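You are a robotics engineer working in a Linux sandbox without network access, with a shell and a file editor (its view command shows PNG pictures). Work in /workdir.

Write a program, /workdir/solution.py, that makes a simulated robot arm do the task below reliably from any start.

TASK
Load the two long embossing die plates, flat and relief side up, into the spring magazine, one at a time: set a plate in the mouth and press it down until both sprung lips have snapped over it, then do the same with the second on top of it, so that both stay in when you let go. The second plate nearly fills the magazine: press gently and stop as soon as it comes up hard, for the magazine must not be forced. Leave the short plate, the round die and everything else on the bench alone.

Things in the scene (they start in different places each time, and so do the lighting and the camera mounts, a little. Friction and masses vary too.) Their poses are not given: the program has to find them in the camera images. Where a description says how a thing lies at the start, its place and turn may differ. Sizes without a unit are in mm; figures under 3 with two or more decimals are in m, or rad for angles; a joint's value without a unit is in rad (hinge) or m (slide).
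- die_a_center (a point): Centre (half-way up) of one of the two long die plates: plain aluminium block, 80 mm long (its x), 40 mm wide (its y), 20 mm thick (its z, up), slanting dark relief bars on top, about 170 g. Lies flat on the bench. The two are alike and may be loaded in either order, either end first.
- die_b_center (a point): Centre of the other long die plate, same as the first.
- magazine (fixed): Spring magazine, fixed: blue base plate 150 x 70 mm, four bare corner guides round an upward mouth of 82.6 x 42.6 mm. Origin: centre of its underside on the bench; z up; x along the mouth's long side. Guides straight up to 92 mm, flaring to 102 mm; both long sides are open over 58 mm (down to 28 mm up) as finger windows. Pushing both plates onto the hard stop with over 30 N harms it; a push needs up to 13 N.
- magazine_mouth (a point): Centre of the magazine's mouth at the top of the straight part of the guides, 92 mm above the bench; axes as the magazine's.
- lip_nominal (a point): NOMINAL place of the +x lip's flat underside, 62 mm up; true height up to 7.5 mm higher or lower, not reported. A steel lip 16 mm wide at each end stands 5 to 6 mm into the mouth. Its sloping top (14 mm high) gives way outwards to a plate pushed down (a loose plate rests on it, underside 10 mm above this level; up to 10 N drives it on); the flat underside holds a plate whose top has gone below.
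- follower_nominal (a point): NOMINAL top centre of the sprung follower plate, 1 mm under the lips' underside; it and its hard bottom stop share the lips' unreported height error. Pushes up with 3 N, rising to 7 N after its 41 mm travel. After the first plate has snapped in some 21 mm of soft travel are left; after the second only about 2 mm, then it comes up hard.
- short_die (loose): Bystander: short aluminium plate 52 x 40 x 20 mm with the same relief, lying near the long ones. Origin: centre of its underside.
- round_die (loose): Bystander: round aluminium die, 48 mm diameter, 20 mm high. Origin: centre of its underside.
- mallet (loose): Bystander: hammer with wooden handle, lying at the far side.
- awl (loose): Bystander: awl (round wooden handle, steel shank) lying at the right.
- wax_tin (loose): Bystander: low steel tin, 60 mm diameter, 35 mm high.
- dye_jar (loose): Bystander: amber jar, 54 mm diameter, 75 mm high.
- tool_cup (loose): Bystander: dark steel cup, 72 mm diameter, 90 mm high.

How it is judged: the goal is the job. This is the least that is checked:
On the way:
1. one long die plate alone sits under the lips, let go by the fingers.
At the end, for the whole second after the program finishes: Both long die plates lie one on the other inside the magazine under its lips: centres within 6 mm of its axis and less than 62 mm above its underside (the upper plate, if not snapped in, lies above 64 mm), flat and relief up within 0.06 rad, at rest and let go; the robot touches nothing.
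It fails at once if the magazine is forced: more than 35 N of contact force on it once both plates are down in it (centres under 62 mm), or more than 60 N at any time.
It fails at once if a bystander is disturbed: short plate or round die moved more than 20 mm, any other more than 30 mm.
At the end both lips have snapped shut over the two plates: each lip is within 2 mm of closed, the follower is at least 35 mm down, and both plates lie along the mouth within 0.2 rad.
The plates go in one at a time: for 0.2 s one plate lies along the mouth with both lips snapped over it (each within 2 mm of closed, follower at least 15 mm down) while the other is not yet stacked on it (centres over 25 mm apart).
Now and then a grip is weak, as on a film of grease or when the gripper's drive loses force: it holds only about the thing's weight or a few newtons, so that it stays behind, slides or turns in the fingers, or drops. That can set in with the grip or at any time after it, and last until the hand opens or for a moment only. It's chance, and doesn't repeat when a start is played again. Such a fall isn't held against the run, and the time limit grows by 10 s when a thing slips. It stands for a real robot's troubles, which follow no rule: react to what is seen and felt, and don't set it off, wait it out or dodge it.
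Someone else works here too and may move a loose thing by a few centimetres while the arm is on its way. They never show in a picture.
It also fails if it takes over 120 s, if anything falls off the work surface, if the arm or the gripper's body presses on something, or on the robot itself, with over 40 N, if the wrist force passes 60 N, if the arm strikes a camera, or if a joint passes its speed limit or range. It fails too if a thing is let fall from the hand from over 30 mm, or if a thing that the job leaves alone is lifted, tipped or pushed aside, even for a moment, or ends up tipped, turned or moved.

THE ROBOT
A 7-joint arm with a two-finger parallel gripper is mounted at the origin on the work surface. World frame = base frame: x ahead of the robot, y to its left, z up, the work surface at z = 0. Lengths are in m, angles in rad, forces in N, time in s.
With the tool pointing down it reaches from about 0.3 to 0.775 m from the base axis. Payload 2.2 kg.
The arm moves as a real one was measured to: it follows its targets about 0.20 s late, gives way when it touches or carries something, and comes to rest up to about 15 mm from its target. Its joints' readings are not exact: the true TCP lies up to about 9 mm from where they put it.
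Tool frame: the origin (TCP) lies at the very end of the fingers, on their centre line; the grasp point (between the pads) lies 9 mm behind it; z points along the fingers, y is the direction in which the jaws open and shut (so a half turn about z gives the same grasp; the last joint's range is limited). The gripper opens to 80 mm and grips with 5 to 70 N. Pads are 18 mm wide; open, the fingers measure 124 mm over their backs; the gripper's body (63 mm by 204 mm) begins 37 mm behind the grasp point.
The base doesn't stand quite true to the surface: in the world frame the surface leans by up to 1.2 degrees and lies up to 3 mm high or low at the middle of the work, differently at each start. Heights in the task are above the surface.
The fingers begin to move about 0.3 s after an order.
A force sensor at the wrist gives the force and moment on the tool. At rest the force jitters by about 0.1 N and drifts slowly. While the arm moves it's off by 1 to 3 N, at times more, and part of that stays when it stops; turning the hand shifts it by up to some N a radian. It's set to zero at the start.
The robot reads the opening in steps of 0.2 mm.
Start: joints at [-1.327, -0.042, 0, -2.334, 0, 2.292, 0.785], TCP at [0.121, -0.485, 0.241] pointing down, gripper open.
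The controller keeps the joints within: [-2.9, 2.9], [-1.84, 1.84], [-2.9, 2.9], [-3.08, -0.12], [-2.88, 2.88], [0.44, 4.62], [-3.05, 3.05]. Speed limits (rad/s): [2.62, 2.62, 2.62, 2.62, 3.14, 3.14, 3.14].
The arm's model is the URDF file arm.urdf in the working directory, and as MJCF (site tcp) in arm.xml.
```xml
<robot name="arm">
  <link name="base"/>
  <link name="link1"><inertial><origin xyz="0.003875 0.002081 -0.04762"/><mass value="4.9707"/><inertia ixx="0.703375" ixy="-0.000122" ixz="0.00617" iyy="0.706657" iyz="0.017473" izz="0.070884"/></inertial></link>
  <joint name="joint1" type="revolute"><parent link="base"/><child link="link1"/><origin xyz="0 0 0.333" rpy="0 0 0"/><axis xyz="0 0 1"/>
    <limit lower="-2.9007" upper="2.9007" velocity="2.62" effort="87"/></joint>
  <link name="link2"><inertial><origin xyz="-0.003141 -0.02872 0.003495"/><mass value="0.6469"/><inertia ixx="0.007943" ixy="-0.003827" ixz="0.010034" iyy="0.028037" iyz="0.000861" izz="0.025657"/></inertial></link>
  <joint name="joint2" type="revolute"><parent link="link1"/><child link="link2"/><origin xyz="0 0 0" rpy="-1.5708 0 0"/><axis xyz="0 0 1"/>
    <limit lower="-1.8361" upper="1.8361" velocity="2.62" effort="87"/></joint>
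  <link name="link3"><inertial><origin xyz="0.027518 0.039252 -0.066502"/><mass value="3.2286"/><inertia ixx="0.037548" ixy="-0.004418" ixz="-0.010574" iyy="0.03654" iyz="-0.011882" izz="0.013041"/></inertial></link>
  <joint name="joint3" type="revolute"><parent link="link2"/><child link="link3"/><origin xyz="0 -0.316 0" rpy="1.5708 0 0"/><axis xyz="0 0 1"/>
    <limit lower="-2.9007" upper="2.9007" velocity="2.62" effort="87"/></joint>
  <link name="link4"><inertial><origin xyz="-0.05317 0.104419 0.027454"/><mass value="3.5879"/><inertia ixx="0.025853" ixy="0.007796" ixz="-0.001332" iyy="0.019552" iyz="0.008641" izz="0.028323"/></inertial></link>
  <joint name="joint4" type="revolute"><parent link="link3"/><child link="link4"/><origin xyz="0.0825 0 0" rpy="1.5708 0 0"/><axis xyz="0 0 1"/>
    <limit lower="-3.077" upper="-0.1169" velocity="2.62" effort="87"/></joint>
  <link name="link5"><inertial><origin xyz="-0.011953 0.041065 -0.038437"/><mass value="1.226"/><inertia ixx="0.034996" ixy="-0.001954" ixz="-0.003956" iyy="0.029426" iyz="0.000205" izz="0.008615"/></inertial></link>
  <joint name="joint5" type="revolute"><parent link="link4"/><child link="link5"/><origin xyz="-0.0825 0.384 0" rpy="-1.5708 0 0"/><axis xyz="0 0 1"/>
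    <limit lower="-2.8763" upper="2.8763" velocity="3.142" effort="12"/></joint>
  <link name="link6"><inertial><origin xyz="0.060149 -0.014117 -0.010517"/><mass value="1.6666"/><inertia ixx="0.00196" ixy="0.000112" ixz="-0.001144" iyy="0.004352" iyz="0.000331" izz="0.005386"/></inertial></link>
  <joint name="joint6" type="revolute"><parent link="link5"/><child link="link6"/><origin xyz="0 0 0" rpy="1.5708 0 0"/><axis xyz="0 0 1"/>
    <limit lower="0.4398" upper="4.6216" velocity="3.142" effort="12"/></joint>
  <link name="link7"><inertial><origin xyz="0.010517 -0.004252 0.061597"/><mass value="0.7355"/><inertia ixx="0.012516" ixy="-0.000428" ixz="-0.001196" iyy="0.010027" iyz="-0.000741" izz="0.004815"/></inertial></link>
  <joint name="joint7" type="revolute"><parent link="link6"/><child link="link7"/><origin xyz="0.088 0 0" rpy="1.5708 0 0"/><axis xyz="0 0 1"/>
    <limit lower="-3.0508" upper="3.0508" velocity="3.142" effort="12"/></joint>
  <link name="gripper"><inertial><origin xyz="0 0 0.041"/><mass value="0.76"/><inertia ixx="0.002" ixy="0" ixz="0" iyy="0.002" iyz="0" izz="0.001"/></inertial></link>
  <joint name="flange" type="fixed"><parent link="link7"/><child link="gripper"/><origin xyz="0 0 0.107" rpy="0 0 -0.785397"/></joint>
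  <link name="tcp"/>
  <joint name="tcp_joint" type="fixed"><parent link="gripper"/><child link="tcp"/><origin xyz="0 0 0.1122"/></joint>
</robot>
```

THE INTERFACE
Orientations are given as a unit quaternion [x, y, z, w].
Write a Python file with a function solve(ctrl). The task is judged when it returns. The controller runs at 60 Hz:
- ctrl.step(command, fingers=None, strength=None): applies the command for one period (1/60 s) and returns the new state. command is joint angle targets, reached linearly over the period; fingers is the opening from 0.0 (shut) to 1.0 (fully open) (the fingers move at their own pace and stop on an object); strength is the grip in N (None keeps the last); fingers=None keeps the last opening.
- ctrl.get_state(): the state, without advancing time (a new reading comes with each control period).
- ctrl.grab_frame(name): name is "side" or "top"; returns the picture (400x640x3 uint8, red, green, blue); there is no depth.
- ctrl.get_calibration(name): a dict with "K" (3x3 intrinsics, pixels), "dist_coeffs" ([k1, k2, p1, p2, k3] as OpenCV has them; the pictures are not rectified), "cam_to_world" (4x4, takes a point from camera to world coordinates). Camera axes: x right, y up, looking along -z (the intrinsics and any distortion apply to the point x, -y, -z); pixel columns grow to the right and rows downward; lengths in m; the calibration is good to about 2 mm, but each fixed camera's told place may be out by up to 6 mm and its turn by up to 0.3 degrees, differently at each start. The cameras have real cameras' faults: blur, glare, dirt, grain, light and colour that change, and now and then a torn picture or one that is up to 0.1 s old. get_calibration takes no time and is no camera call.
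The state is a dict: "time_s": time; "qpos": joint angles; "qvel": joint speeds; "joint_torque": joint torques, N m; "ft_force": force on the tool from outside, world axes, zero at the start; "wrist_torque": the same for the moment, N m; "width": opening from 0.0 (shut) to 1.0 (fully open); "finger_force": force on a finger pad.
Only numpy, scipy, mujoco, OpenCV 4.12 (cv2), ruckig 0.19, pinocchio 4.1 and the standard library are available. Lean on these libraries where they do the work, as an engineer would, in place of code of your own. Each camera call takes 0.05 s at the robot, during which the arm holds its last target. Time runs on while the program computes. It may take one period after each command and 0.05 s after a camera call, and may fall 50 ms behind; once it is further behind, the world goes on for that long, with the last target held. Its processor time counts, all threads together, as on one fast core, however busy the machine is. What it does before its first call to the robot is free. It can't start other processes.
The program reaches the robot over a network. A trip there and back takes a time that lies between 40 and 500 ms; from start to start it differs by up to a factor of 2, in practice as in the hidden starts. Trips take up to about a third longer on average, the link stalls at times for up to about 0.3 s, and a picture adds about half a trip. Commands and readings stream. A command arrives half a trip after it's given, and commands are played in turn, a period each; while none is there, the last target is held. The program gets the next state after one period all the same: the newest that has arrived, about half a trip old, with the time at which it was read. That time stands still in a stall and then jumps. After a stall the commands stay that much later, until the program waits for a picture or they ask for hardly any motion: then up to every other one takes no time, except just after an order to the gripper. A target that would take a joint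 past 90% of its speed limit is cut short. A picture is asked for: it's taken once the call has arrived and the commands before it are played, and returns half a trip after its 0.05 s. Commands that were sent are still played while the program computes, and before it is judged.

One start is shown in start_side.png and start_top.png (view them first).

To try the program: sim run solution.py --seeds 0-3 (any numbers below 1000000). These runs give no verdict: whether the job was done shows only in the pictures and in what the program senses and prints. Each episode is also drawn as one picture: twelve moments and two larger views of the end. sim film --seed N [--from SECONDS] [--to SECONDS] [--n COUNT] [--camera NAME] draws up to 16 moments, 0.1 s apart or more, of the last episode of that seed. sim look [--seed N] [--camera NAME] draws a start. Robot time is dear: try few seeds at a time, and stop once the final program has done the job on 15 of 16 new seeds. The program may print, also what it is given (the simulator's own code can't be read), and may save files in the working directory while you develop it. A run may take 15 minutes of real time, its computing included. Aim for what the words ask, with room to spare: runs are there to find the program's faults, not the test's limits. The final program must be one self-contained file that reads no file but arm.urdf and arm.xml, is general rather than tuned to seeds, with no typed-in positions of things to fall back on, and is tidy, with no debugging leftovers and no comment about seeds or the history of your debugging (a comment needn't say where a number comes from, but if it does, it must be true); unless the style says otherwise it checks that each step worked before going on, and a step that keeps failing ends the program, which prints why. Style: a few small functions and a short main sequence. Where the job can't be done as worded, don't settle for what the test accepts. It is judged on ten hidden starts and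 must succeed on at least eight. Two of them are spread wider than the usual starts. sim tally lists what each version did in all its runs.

```bash
cd /workdir; ls -la; cat arm.xml; sim --help; nproc
```

View /workdir/start_side.png

View /workdir/start_top.png

```text
total 496
drwxr-xr-x  3 agent agent   4096 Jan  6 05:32 .
drwxr-xr-x 23 root  root    4096 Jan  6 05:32 ..
-rw-r--r--  1 agent agent   3568 Jan  1  1970 arm.urdf
-rw-r--r--  1 agent agent   2538 Jan  1  1970 arm.xml
drwxr-xr-x  2 agent agent   4096 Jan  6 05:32 pics
-rw-r--r--  1 agent agent 250168 Jan  1  1970 start_side.png
-rw-r--r--  1 agent agent 232277 Jan  1  1970 start_top.png
<mujoco model="arm">
  <compiler angle="radian" eulerseq="XYZ"/>
  <worldbody>
    <body name="link1" pos="0 0 0.333" euler="0 0 0">
      <joint name="joint1" axis="0 0 1" range="-2.9007 2.9007" armature="0.17"/>
      <inertial pos="0.003875 0.002081 -0.04762" mass="4.9707" fullinertia="0.703375 0.706657 0.070884 -0.000122 0.00617 0.017473"/>
      <body name="link2" pos="0 0 0" euler="-1.5708 0 0">
        <joint name="joint2" axis="0 0 1" range="-1.8361 1.8361" armature="0.142"/>
        <inertial pos="-0.003141 -0.02872 0.003495" mass="0.6469" fullinertia="0.007943 0.028037 0.025657 -0.003827 0.010034 0.000861"/>
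        <body name="link3" pos="0 -0.316 0" euler="1.5708 0 0">
          <joint name="joint3" axis="0 0 1" range="-2.9007 2.9007" armature="0.112"/>
          <inertial pos="0.027518 0.039252 -0.066502" mass="3.2286" fullinertia="0.037548 0.03654 0.013041 -0.004418 -0.010574 -0.011882"/>
          <body name="link4" pos="0.0825 0 0" euler="1.5708 0 0">
            <joint name="joint4" axis="0 0 1" range="-3.077 -0.1169" armature="0.115"/>
            <inertial pos="-0.05317 0.104419 0.027454" mass="3.5879" fullinertia="0.025853 0.019552 0.028323 0.007796 -0.001332 0.008641"/>
            <body name="link5" pos="-0.0825 0.384 0" euler="-1.5708 0 0">
              <joint name="joint5" axis="0 0 1" range="-2.8763 2.8763" armature="0.0456"/>
              <inertial pos="-0.011953 0.041065 -0.038437" mass="1.226" fullinertia="0.034996 0.029426 0.008615 -0.001954 -0.003956 0.000205"/>
              <body name="link6" pos="0 0 0" euler="1.5708 0 0">
                <joint name="joint6" axis="0 0 1" range="0.4398 4.6216" armature="0.0421"/>
                <inertial pos="0.060149 -0.014117 -0.010517" mass="1.6666" fullinertia="0.00196 0.004352 0.005386 0.000112 -0.001144 0.000331"/>
                <body name="link7" pos="0.088 0 0" euler="1.5708 0 0">
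                  <joint name="joint7" axis="0 0 1" range="-3.0508 3.0508" armature="0.0293"/>
                  <inertial pos="0.010517 -0.004252 0.061597" mass="0.7355" fullinertia="0.012516 0.010027 0.004815 -0.000428 -0.001196 -0.000741"/>
                  <body name="gripper" pos="0 0 0.107" euler="0 0 -0.785397">
                    <inertial pos="0 0 0.041" mass="0.76" diaginertia="0.002 0.002 0.001"/>
                    <site name="tcp" pos="0 0 0.1122"/>
                  </body>
                </body>
              </body>
            </body>
          </body>
        </body>
      </body>
    </body>
  </worldbody>
</mujoco>usage: sim [-h] {run,look,film,tally} ...

positional arguments:
  {run,look,film,tally}

options:
  -h, --help            show this help message and exit
4
```

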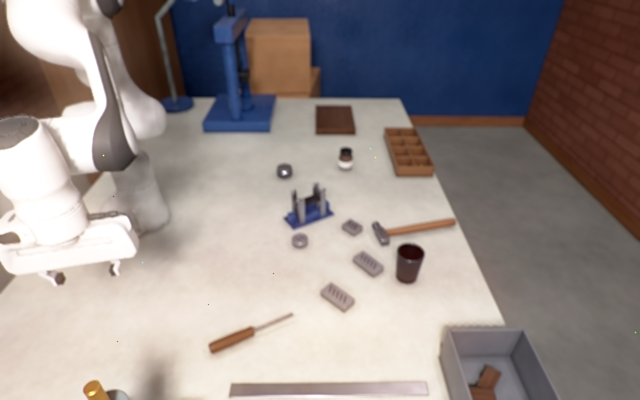

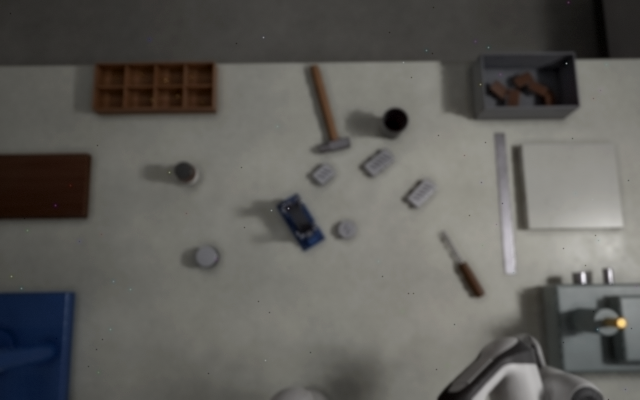

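```bash
cd /workdir; for c in run look film tally; do sim $c --help; done; ls pics; python3 -c "import cv2,scipy,mujoco;print(cv2.__version__,scipy.__version__,mujoco.__version__)"; pip list 2>/dev/null
python3 -c "
import cv2
a=cv2.imread('start_top.png')[120:280,250:460];b=cv2.imread('start_side.png')[170:330,260:470]
cv2.imwrite('z.png',cv2.resize(cv2.vconcat([a,b]),None,fx=5,fy=5,interpolation=cv2.INTER_CUBIC))"
```

View /workdir/z.png

```text
usage: sim run [-h] [--seeds SEEDS] [--film] program

positional arguments:
  program

options:
  -h, --help     show this help message and exit
  --seeds SEEDS
  --film
usage: sim look [-h] [--seed SEED] [--camera CAMERA]

options:
  -h, --help       show this help message and exit
  --seed SEED
  --camera CAMERA
usage: sim film [-h] [--seed SEED] [--from START] [--to STOP] [--n N]
                [--camera CAMERA]

options:
  -h, --help       show this help message and exit
  --seed SEED
  --from START
  --to STOP
  --n N
  --camera CAMERA
usage: sim tally [-h] [program]

positional arguments:
  program

options:
  -h, --help  show this help message and exit
4.12.0 1.16.1 3.10.0
```

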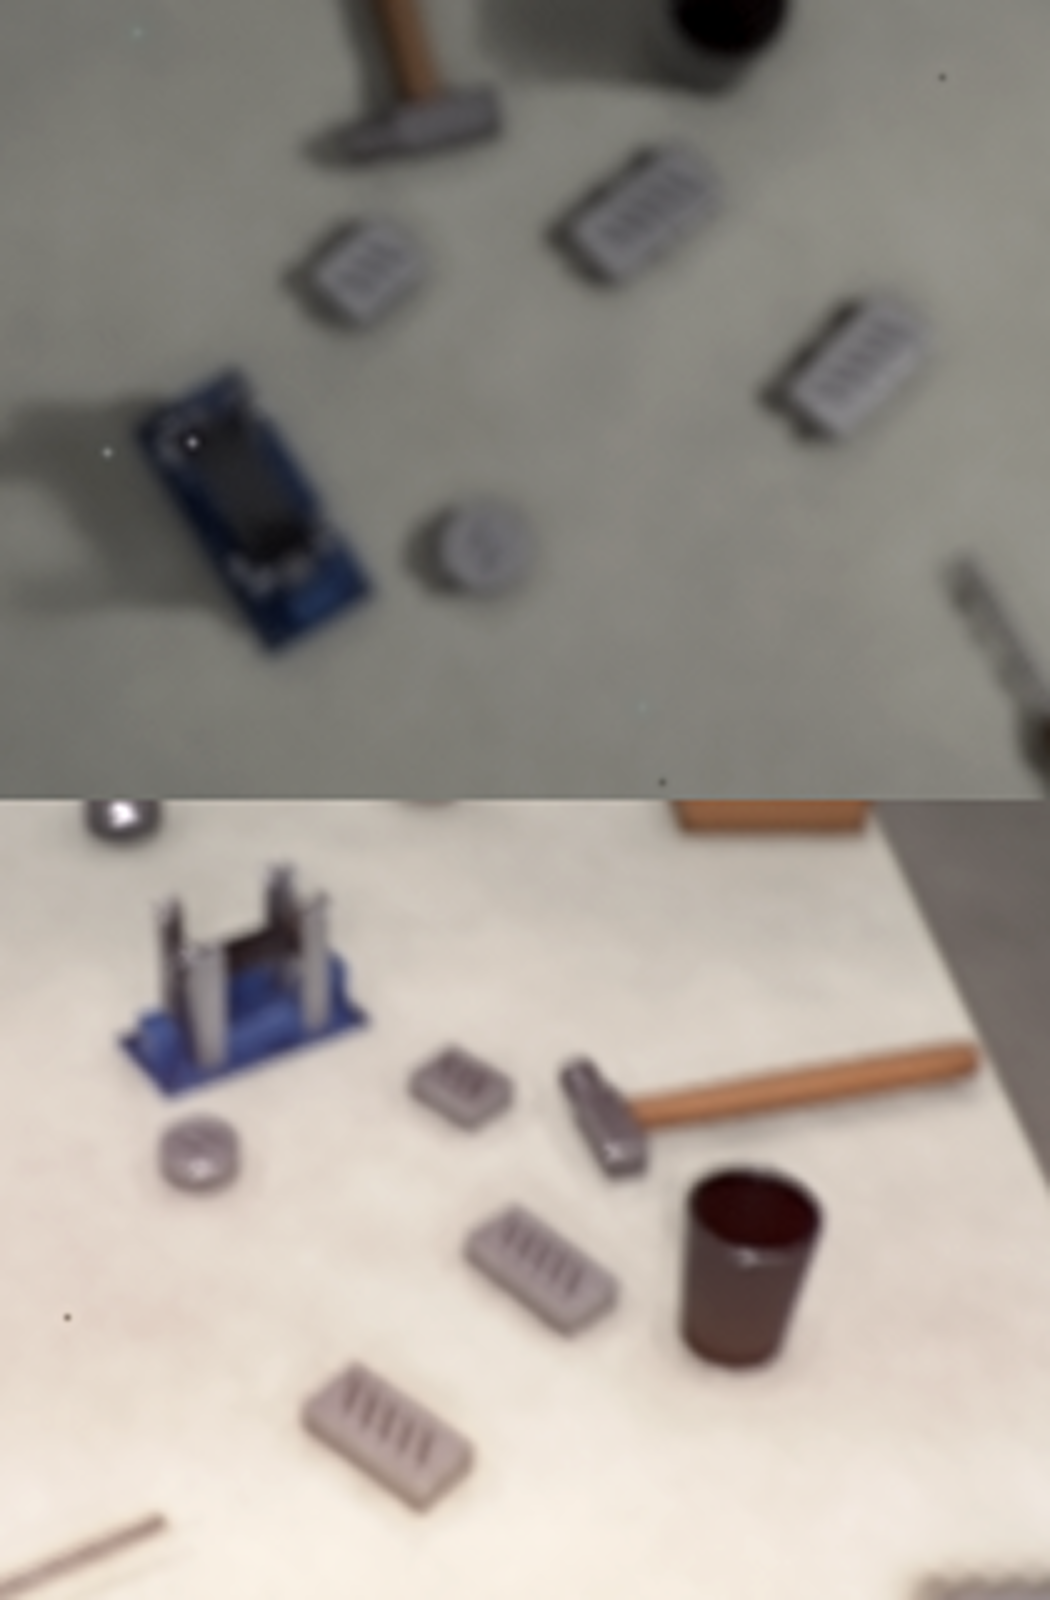

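```bash
cd /workdir; mkdir -p data; cat > grab.py <<'E'
import numpy as np, pickle, os, time
def solve(ctrl):
    d={'cal':{n:ctrl.get_calibration(n) for n in('side','top')},'side':[],'top':[]}
    s=ctrl.get_state(); print(s)
    for i in range(5):
        for n in('side','top'):
            d[n].append(ctrl.grab_frame(n))
    print(ctrl.get_state()['time_s'])
    k=len(os.listdir('data'))
    if k==0: print(d['cal'])
    pickle.dump(d,open('data/%d.pkl'%int(abs(d['cal']['top']['cam_to_world'][0][3])*1e6),'wb'))
    print('id',int(abs(d['cal']['top']['cam_to_world'][0][3])*1e6))
E
time sim run grab.py --seeds 0-11; ls data pics
```

```text
seed 0: ran (4.32 s)
  peaks (forces smoothed over 0.04 s; joint_speed as a share of its limit): {'wrist_N': 0.07, 'joint_speed': 0.0}
  printed:
    {'time_s': 0.0, 'qpos': array([-1.32709405e+00, -4.16589004e-02,  1.64156884e-04, -2.33395275e+00,
           -9.08977816e-08,  2.29240050e+00,  7.85405249e-01]), 'qvel': array([-0.00063438, -0.00038565, -0.00042603, -0.00017767,  0.0005818 ,
            0.00097267, -0.00015275]), 'joint_torque': array([-7.76476381e-02, -2.65143019e+01, -1.05557789e-01,  2.07927764e+01,
            4.71168829e-01,  2.27455175e+00, -3.06461404e-03]), 'ft_force': array([0., 0., 0.]), 'wrist_torque': array([-0.00366232, -0.00236893, -0.00550872]), 'finger_force': 0.0, 'width': 1.0}
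    2.9333
    {'side': {'K': array([[390.29,   0.  , 325.39],
           [  0.  , 389.74, 200.27],
           [  0.  ,   0.  ,   1.  ]]), 'dist_coeffs': array([-0.05142,  0.05872, -0.00047,  0.00085, -0.01933]), 'cam_to_world': array([[ 0.99803891,  0.04754439, -0.04071677,  0.51830517],
           [-0.06118095,  0.60335529, -0.79512218, -0.97324303],
           [-0.01323692,  0.79605397,  0.60508087,  0.78230266],
           [ 0.        ,  0.        ,  0.        ,  1.        ]])}, 'top': {'K': array([[535.51,   0.  , 319.5 ],
           [  0.  , 535.51, 199.5 ],
           [  0.  ,   0.  ,   1.  ]]), 'dist_coeffs': array([0., 0., 0., 0., 0.]), 'cam_to_world': array([[ 0.02069872,  0.97974742, -0.19916467,  0.28063512],
           [-0.99975658,  0.01876125, -0.01161048, -0.06961546],
           [-0.00763876,  0.19935651,  0.97989726,  1.4714899 ],
           [ 0.        ,  0.        ,  0.        ,  1.        ]])}}
    id 280635
seed 1: ran (5.19 s)
  peaks (forces smoothed over 0.04 s; joint_speed as a share of its limit): {'wrist_N': 0.06, 'joint_speed': 0.0}
  printed:
    {'time_s': 0.0, 'qpos': array([-1.32709962e+00, -4.16588694e-02,  1.00748632e-04, -2.33395740e+00,
            8.53715439e-07,  2.29241266e+00,  7.85398827e-01]), 'qvel': array([-5.87697759e-04, -8.03185358e-05,  4.97257065e-04,  5.66540729e-04,
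            4.77844312e-04,  7.50039945e-04, -1.28243037e-04]), 'joint_torque': array([ 4.43964725e-01, -2.66837010e+01,  4.31920191e-01,  2.07122879e+01,
            4.66039811e-01,  2.26082129e+00, -4.15267939e-03]), 'ft_force': array([0., 0., 0.]), 'wrist_torque': array([ 0.00543606, -0.01243745,  0.00367975]), 'finger_force': 0.0, 'width': 1.0}
    3.7833
    id 303541
seed 2: ran (5.72 s)
  peaks (forces smoothed over 0.04 s; joint_speed as a share of its limit): {'wrist_N': 0.05, 'joint_speed': 0.0}
  printed:
    {'time_s': 0.0, 'qpos': array([-1.32707925e+00, -4.16546517e-02,  1.81338200e-04, -2.33395248e+00,
           -2.82534534e-06,  2.29241220e+00,  7.85400845e-01]), 'qvel': array([ 0.00048705, -0.00044565,  0.00068041, -0.00082803,  0.00041917,
            0.00019053,  0.00030033]), 'joint_torque': array([-2.02195951e-01, -2.64742076e+01, -2.39088432e-01,  2.08104681e+01,
            4.75059260e-01,  2.27825458e+00, -8.70848542e-03]), 'ft_force': array([0., 0., 0.]), 'wrist_torque': array([ 0.00136905,  0.00714243, -0.00389004]), 'finger_force': 0.0, 'width': 1.0}
    4.2917
    id 272180
seed 3: ran (5.42 s)
  peaks (forces smoothed over 0.04 s; joint_speed as a share of its limit): {'wrist_N': 0.08, 'joint_speed': 0.0}
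  printed:
    {'time_s': 0.0, 'qpos': array([-1.32704682e+00, -4.16611836e-02,  2.44305983e-04, -2.33395414e+00,
            5.46326472e-06,  2.29241171e+00,  7.85401947e-01]), 'qvel': array([ 1.51352544e-04,  7.86130135e-04, -4.71498705e-05,  2.63067166e-04,
            1.10161270e-04, -2.99440175e-04, -2.32869427e-04]), 'joint_torque': array([-5.71680771e-01, -2.67319209e+01, -6.23862430e-01,  2.06747514e+01,
            4.75226259e-01,  2.26099665e+00,  4.99612802e-04]), 'ft_force': array([0., 0., 0.]), 'wrist_torque': array([-0.00361793, -0.00502958, -0.0076911 ]), 'finger_force': 0.0, 'width': 1.0}
    4.0
    id 276801
seed 4: ran (5.24 s)
  peaks (forces smoothed over 0.04 s; joint_speed as a share of its limit): {'wrist_N': 0.07, 'joint_speed': 0.0}
  printed:
    {'time_s': 0.0, 'qpos': array([-1.32709841e+00, -4.16609084e-02,  1.01906749e-04, -2.33395331e+00,
            1.54926882e-06,  2.29241216e+00,  7.85394620e-01]), 'qvel': array([-0.00019758, -0.00012048, -0.00026347,  0.00055037,  0.00058307,
           -0.00038384, -0.00040034]), 'joint_torque': array([ 3.38396786e-01, -2.67733807e+01,  3.14614074e-01,  2.06697461e+01,
            4.59866919e-01,  2.26047306e+00, -1.12849004e-02]), 'ft_force': array([0., 0., 0.]), 'wrist_torque': array([ 0.01428558, -0.0102605 ,  0.01534108]), 'finger_force': 0.0, 'width': 1.0}
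    3.8333
    id 313534
seed 5: ran (4.68 s)
  peaks (forces smoothed over 0.04 s; joint_speed as a share of its limit): {'wrist_N': 0.07, 'joint_speed': 0.0}
  printed:
    {'time_s': 0.0, 'qpos': array([-1.32708675e+00, -4.16558901e-02,  1.67134256e-04, -2.33395776e+00,
            2.25966963e-06,  2.29240374e+00,  7.85393606e-01]), 'qvel': array([-2.90373649e-04, -3.17801552e-04,  2.44356558e-04,  5.04478029e-05,
            5.03637033e-04, -1.06465913e-03, -5.34648900e-04]), 'joint_torque': array([-1.19944801e-01, -2.63864476e+01, -1.52249765e-01,  2.08468328e+01,
            4.71969091e-01,  2.28396164e+00, -8.15137674e-04]), 'ft_force': array([0., 0., 0.]), 'wrist_torque': array([-0.0012073 ,  0.00323155,  0.00518021]), 'finger_force': 0.0, 'width': 1.0}
    3.2833
    id 283873
seed 6: ran (4.78 s)
  peaks (forces smoothed over 0.04 s; joint_speed as a share of its limit): {'wrist_N': 0.05, 'joint_speed': 0.0}
  printed:
    {'time_s': 0.0, 'qpos': array([-1.32710280e+00, -4.16614805e-02,  1.00873335e-04, -2.33395600e+00,
           -3.82295659e-06,  2.29241281e+00,  7.85399309e-01]), 'qvel': array([ 3.34516669e-05, -1.85068732e-05, -1.64554635e-04,  2.79269043e-04,
            6.49718955e-05, -3.05816661e-04,  8.61785075e-05]), 'joint_torque': array([ 3.54945217e-01, -2.65985208e+01,  3.32860688e-01,  2.07491513e+01,
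            4.59212589e-01,  2.26921932e+00, -8.12408231e-03]), 'ft_force': array([0., 0., 0.]), 'wrist_torque': array([0.00628485, 0.00228713, 0.00291496]), 'finger_force': 0.0, 'width': 1.0}
    3.3917
    id 295819
seed 7: ran (6.18 s)
  peaks (forces smoothed over 0.04 s; joint_speed as a share of its limit): {'wrist_N': 0.05, 'joint_speed': 0.0}
  printed:
    {'time_s': 0.0, 'qpos': array([-1.32707085e+00, -4.16537398e-02,  2.04895540e-04, -2.33395854e+00,
            1.64380490e-06,  2.29240461e+00,  7.85399264e-01]), 'qvel': array([ 1.25708263e-04,  1.70969531e-04,  5.32563405e-04, -3.84179296e-04,
           -2.17956566e-05, -6.51771960e-05, -1.02963308e-04]), 'joint_torque': array([-3.65099633e-01, -2.64567105e+01, -4.21631053e-01,  2.08244091e+01,
            4.74641570e-01,  2.27372855e+00, -1.58711788e-03]), 'ft_force': array([0., 0., 0.]), 'wrist_torque': array([-0.00767175,  0.00513766,  0.01391824]), 'finger_force': 0.0, 'width': 1.0}
    4.75
    id 250678
seed 8: ran (6.03 s)
  peaks (forces smoothed over 0.04 s; joint_speed as a share of its limit): {'wrist_N': 0.07, 'joint_speed': 0.0}
  printed:
    {'time_s': 0.0, 'qpos': array([-1.32709905e+00, -4.16631569e-02,  1.12720230e-04, -2.33395353e+00,
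            3.97736737e-06,  2.29241701e+00,  7.85402471e-01]), 'qvel': array([ 3.08536571e-05,  6.78586312e-04, -2.64326924e-04,  3.74569940e-04,
            6.54542803e-05,  3.81366488e-05, -4.85391516e-04]), 'joint_torque': array([ 2.07920098e-01, -2.67607939e+01,  1.71556456e-01,  2.06709812e+01,
            4.65759280e-01,  2.25530771e+00, -8.42713871e-03]), 'ft_force': array([0., 0., 0.]), 'wrist_torque': array([-0.00157145,  0.00845217, -0.00898909]), 'finger_force': 0.0, 'width': 1.0}
    4.6
    id 289799
seed 9: ran (6.37 s)
  peaks (forces smoothed over 0.04 s; joint_speed as a share of its limit): {'wrist_N': 0.06, 'joint_speed': 0.0}
  printed:
    {'time_s': 0.0, 'qpos': array([-1.32709490e+00, -4.16668444e-02,  1.06167215e-04, -2.33394980e+00,
           -3.64660708e-06,  2.29241653e+00,  7.85400700e-01]), 'qvel': array([-0.00021971, -0.00018166,  0.00012504, -0.00017496,  0.00022134,
            0.00035943, -0.00019616]), 'joint_torque': array([ 4.05541480e-01, -2.68417330e+01,  3.96969193e-01,  2.06357350e+01,
            4.56294741e-01,  2.24356921e+00, -1.18172468e-02]), 'ft_force': array([0., 0., 0.]), 'wrist_torque': array([ 0.00298797,  0.00883292, -0.000514  ]), 'finger_force': 0.0, 'width': 1.0}
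    4.9333
    id 313969
seed 10: ran (5.33 s)
  peaks (forces smoothed over 0.04 s; joint_speed as a share of its limit): {'wrist_N': 0.06, 'joint_speed': 0.0}
  printed:
    {'time_s': 0.0, 'qpos': array([-1.32709960e+00, -4.16522513e-02,  1.03291716e-04, -2.33395151e+00,
            2.55123611e-06,  2.29240490e+00,  7.85397190e-01]), 'qvel': array([ 4.00304516e-04, -2.16498740e-04,  9.66635564e-05,  6.54003211e-05,
            1.66907351e-04, -2.80681412e-04, -5.27742893e-04]), 'joint_torque': array([ 3.06452323e-01, -2.65113292e+01,  2.81792122e-01,  2.07837386e+01,
            4.70092127e-01,  2.27561113e+00, -1.22072841e-02]), 'ft_force': array([0., 0., 0.]), 'wrist_torque': array([ 0.00874908, -0.00890217,  0.00713194]), 'finger_force': 0.0, 'width': 1.0}
    3.9167
    id 295867
seed 11: ran (5.17 s)
  peaks (forces smoothed over 0.04 s; joint_speed as a share of its limit): {'wrist_N': 0.1, 'joint_speed': 0.0}
  printed:
    {'time_s': 0.0, 'qpos': array([-1.32708198e+00, -4.16664116e-02,  1.67804996e-04, -2.33396562e+00,
            2.71024923e-06,  2.29242072e+00,  7.85399582e-01]), 'qvel': array([-5.75056025e-04, -1.46659706e-04, -1.83538944e-04, -2.23459322e-04,
           -3.69144298e-05, -4.86455443e-04, -4.55246282e-04]), 'joint_torque': array([-1.45635417e-01, -2.69379377e+01, -2.02245603e-01,  2.05895334e+01,
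            4.58462923e-01,  2.23404995e+00, -4.61099225e-03]), 'ft_force': array([0., 0., 0.]), 'wrist_torque': array([ 0.00173468, -0.01301965, -0.00888377]), 'finger_force': 0.0, 'width': 1.0}
    3.7167
    id 279309
12 run
data:
250678.pkl
272180.pkl
276801.pkl
279309.pkl
280635.pkl
283873.pkl
289799.pkl
295819.pkl
295867.pkl
303541.pkl
313534.pkl
313969.pkl

pics:

real	0m23.673s
user	0m0.028s
sys	0m0.004s
```

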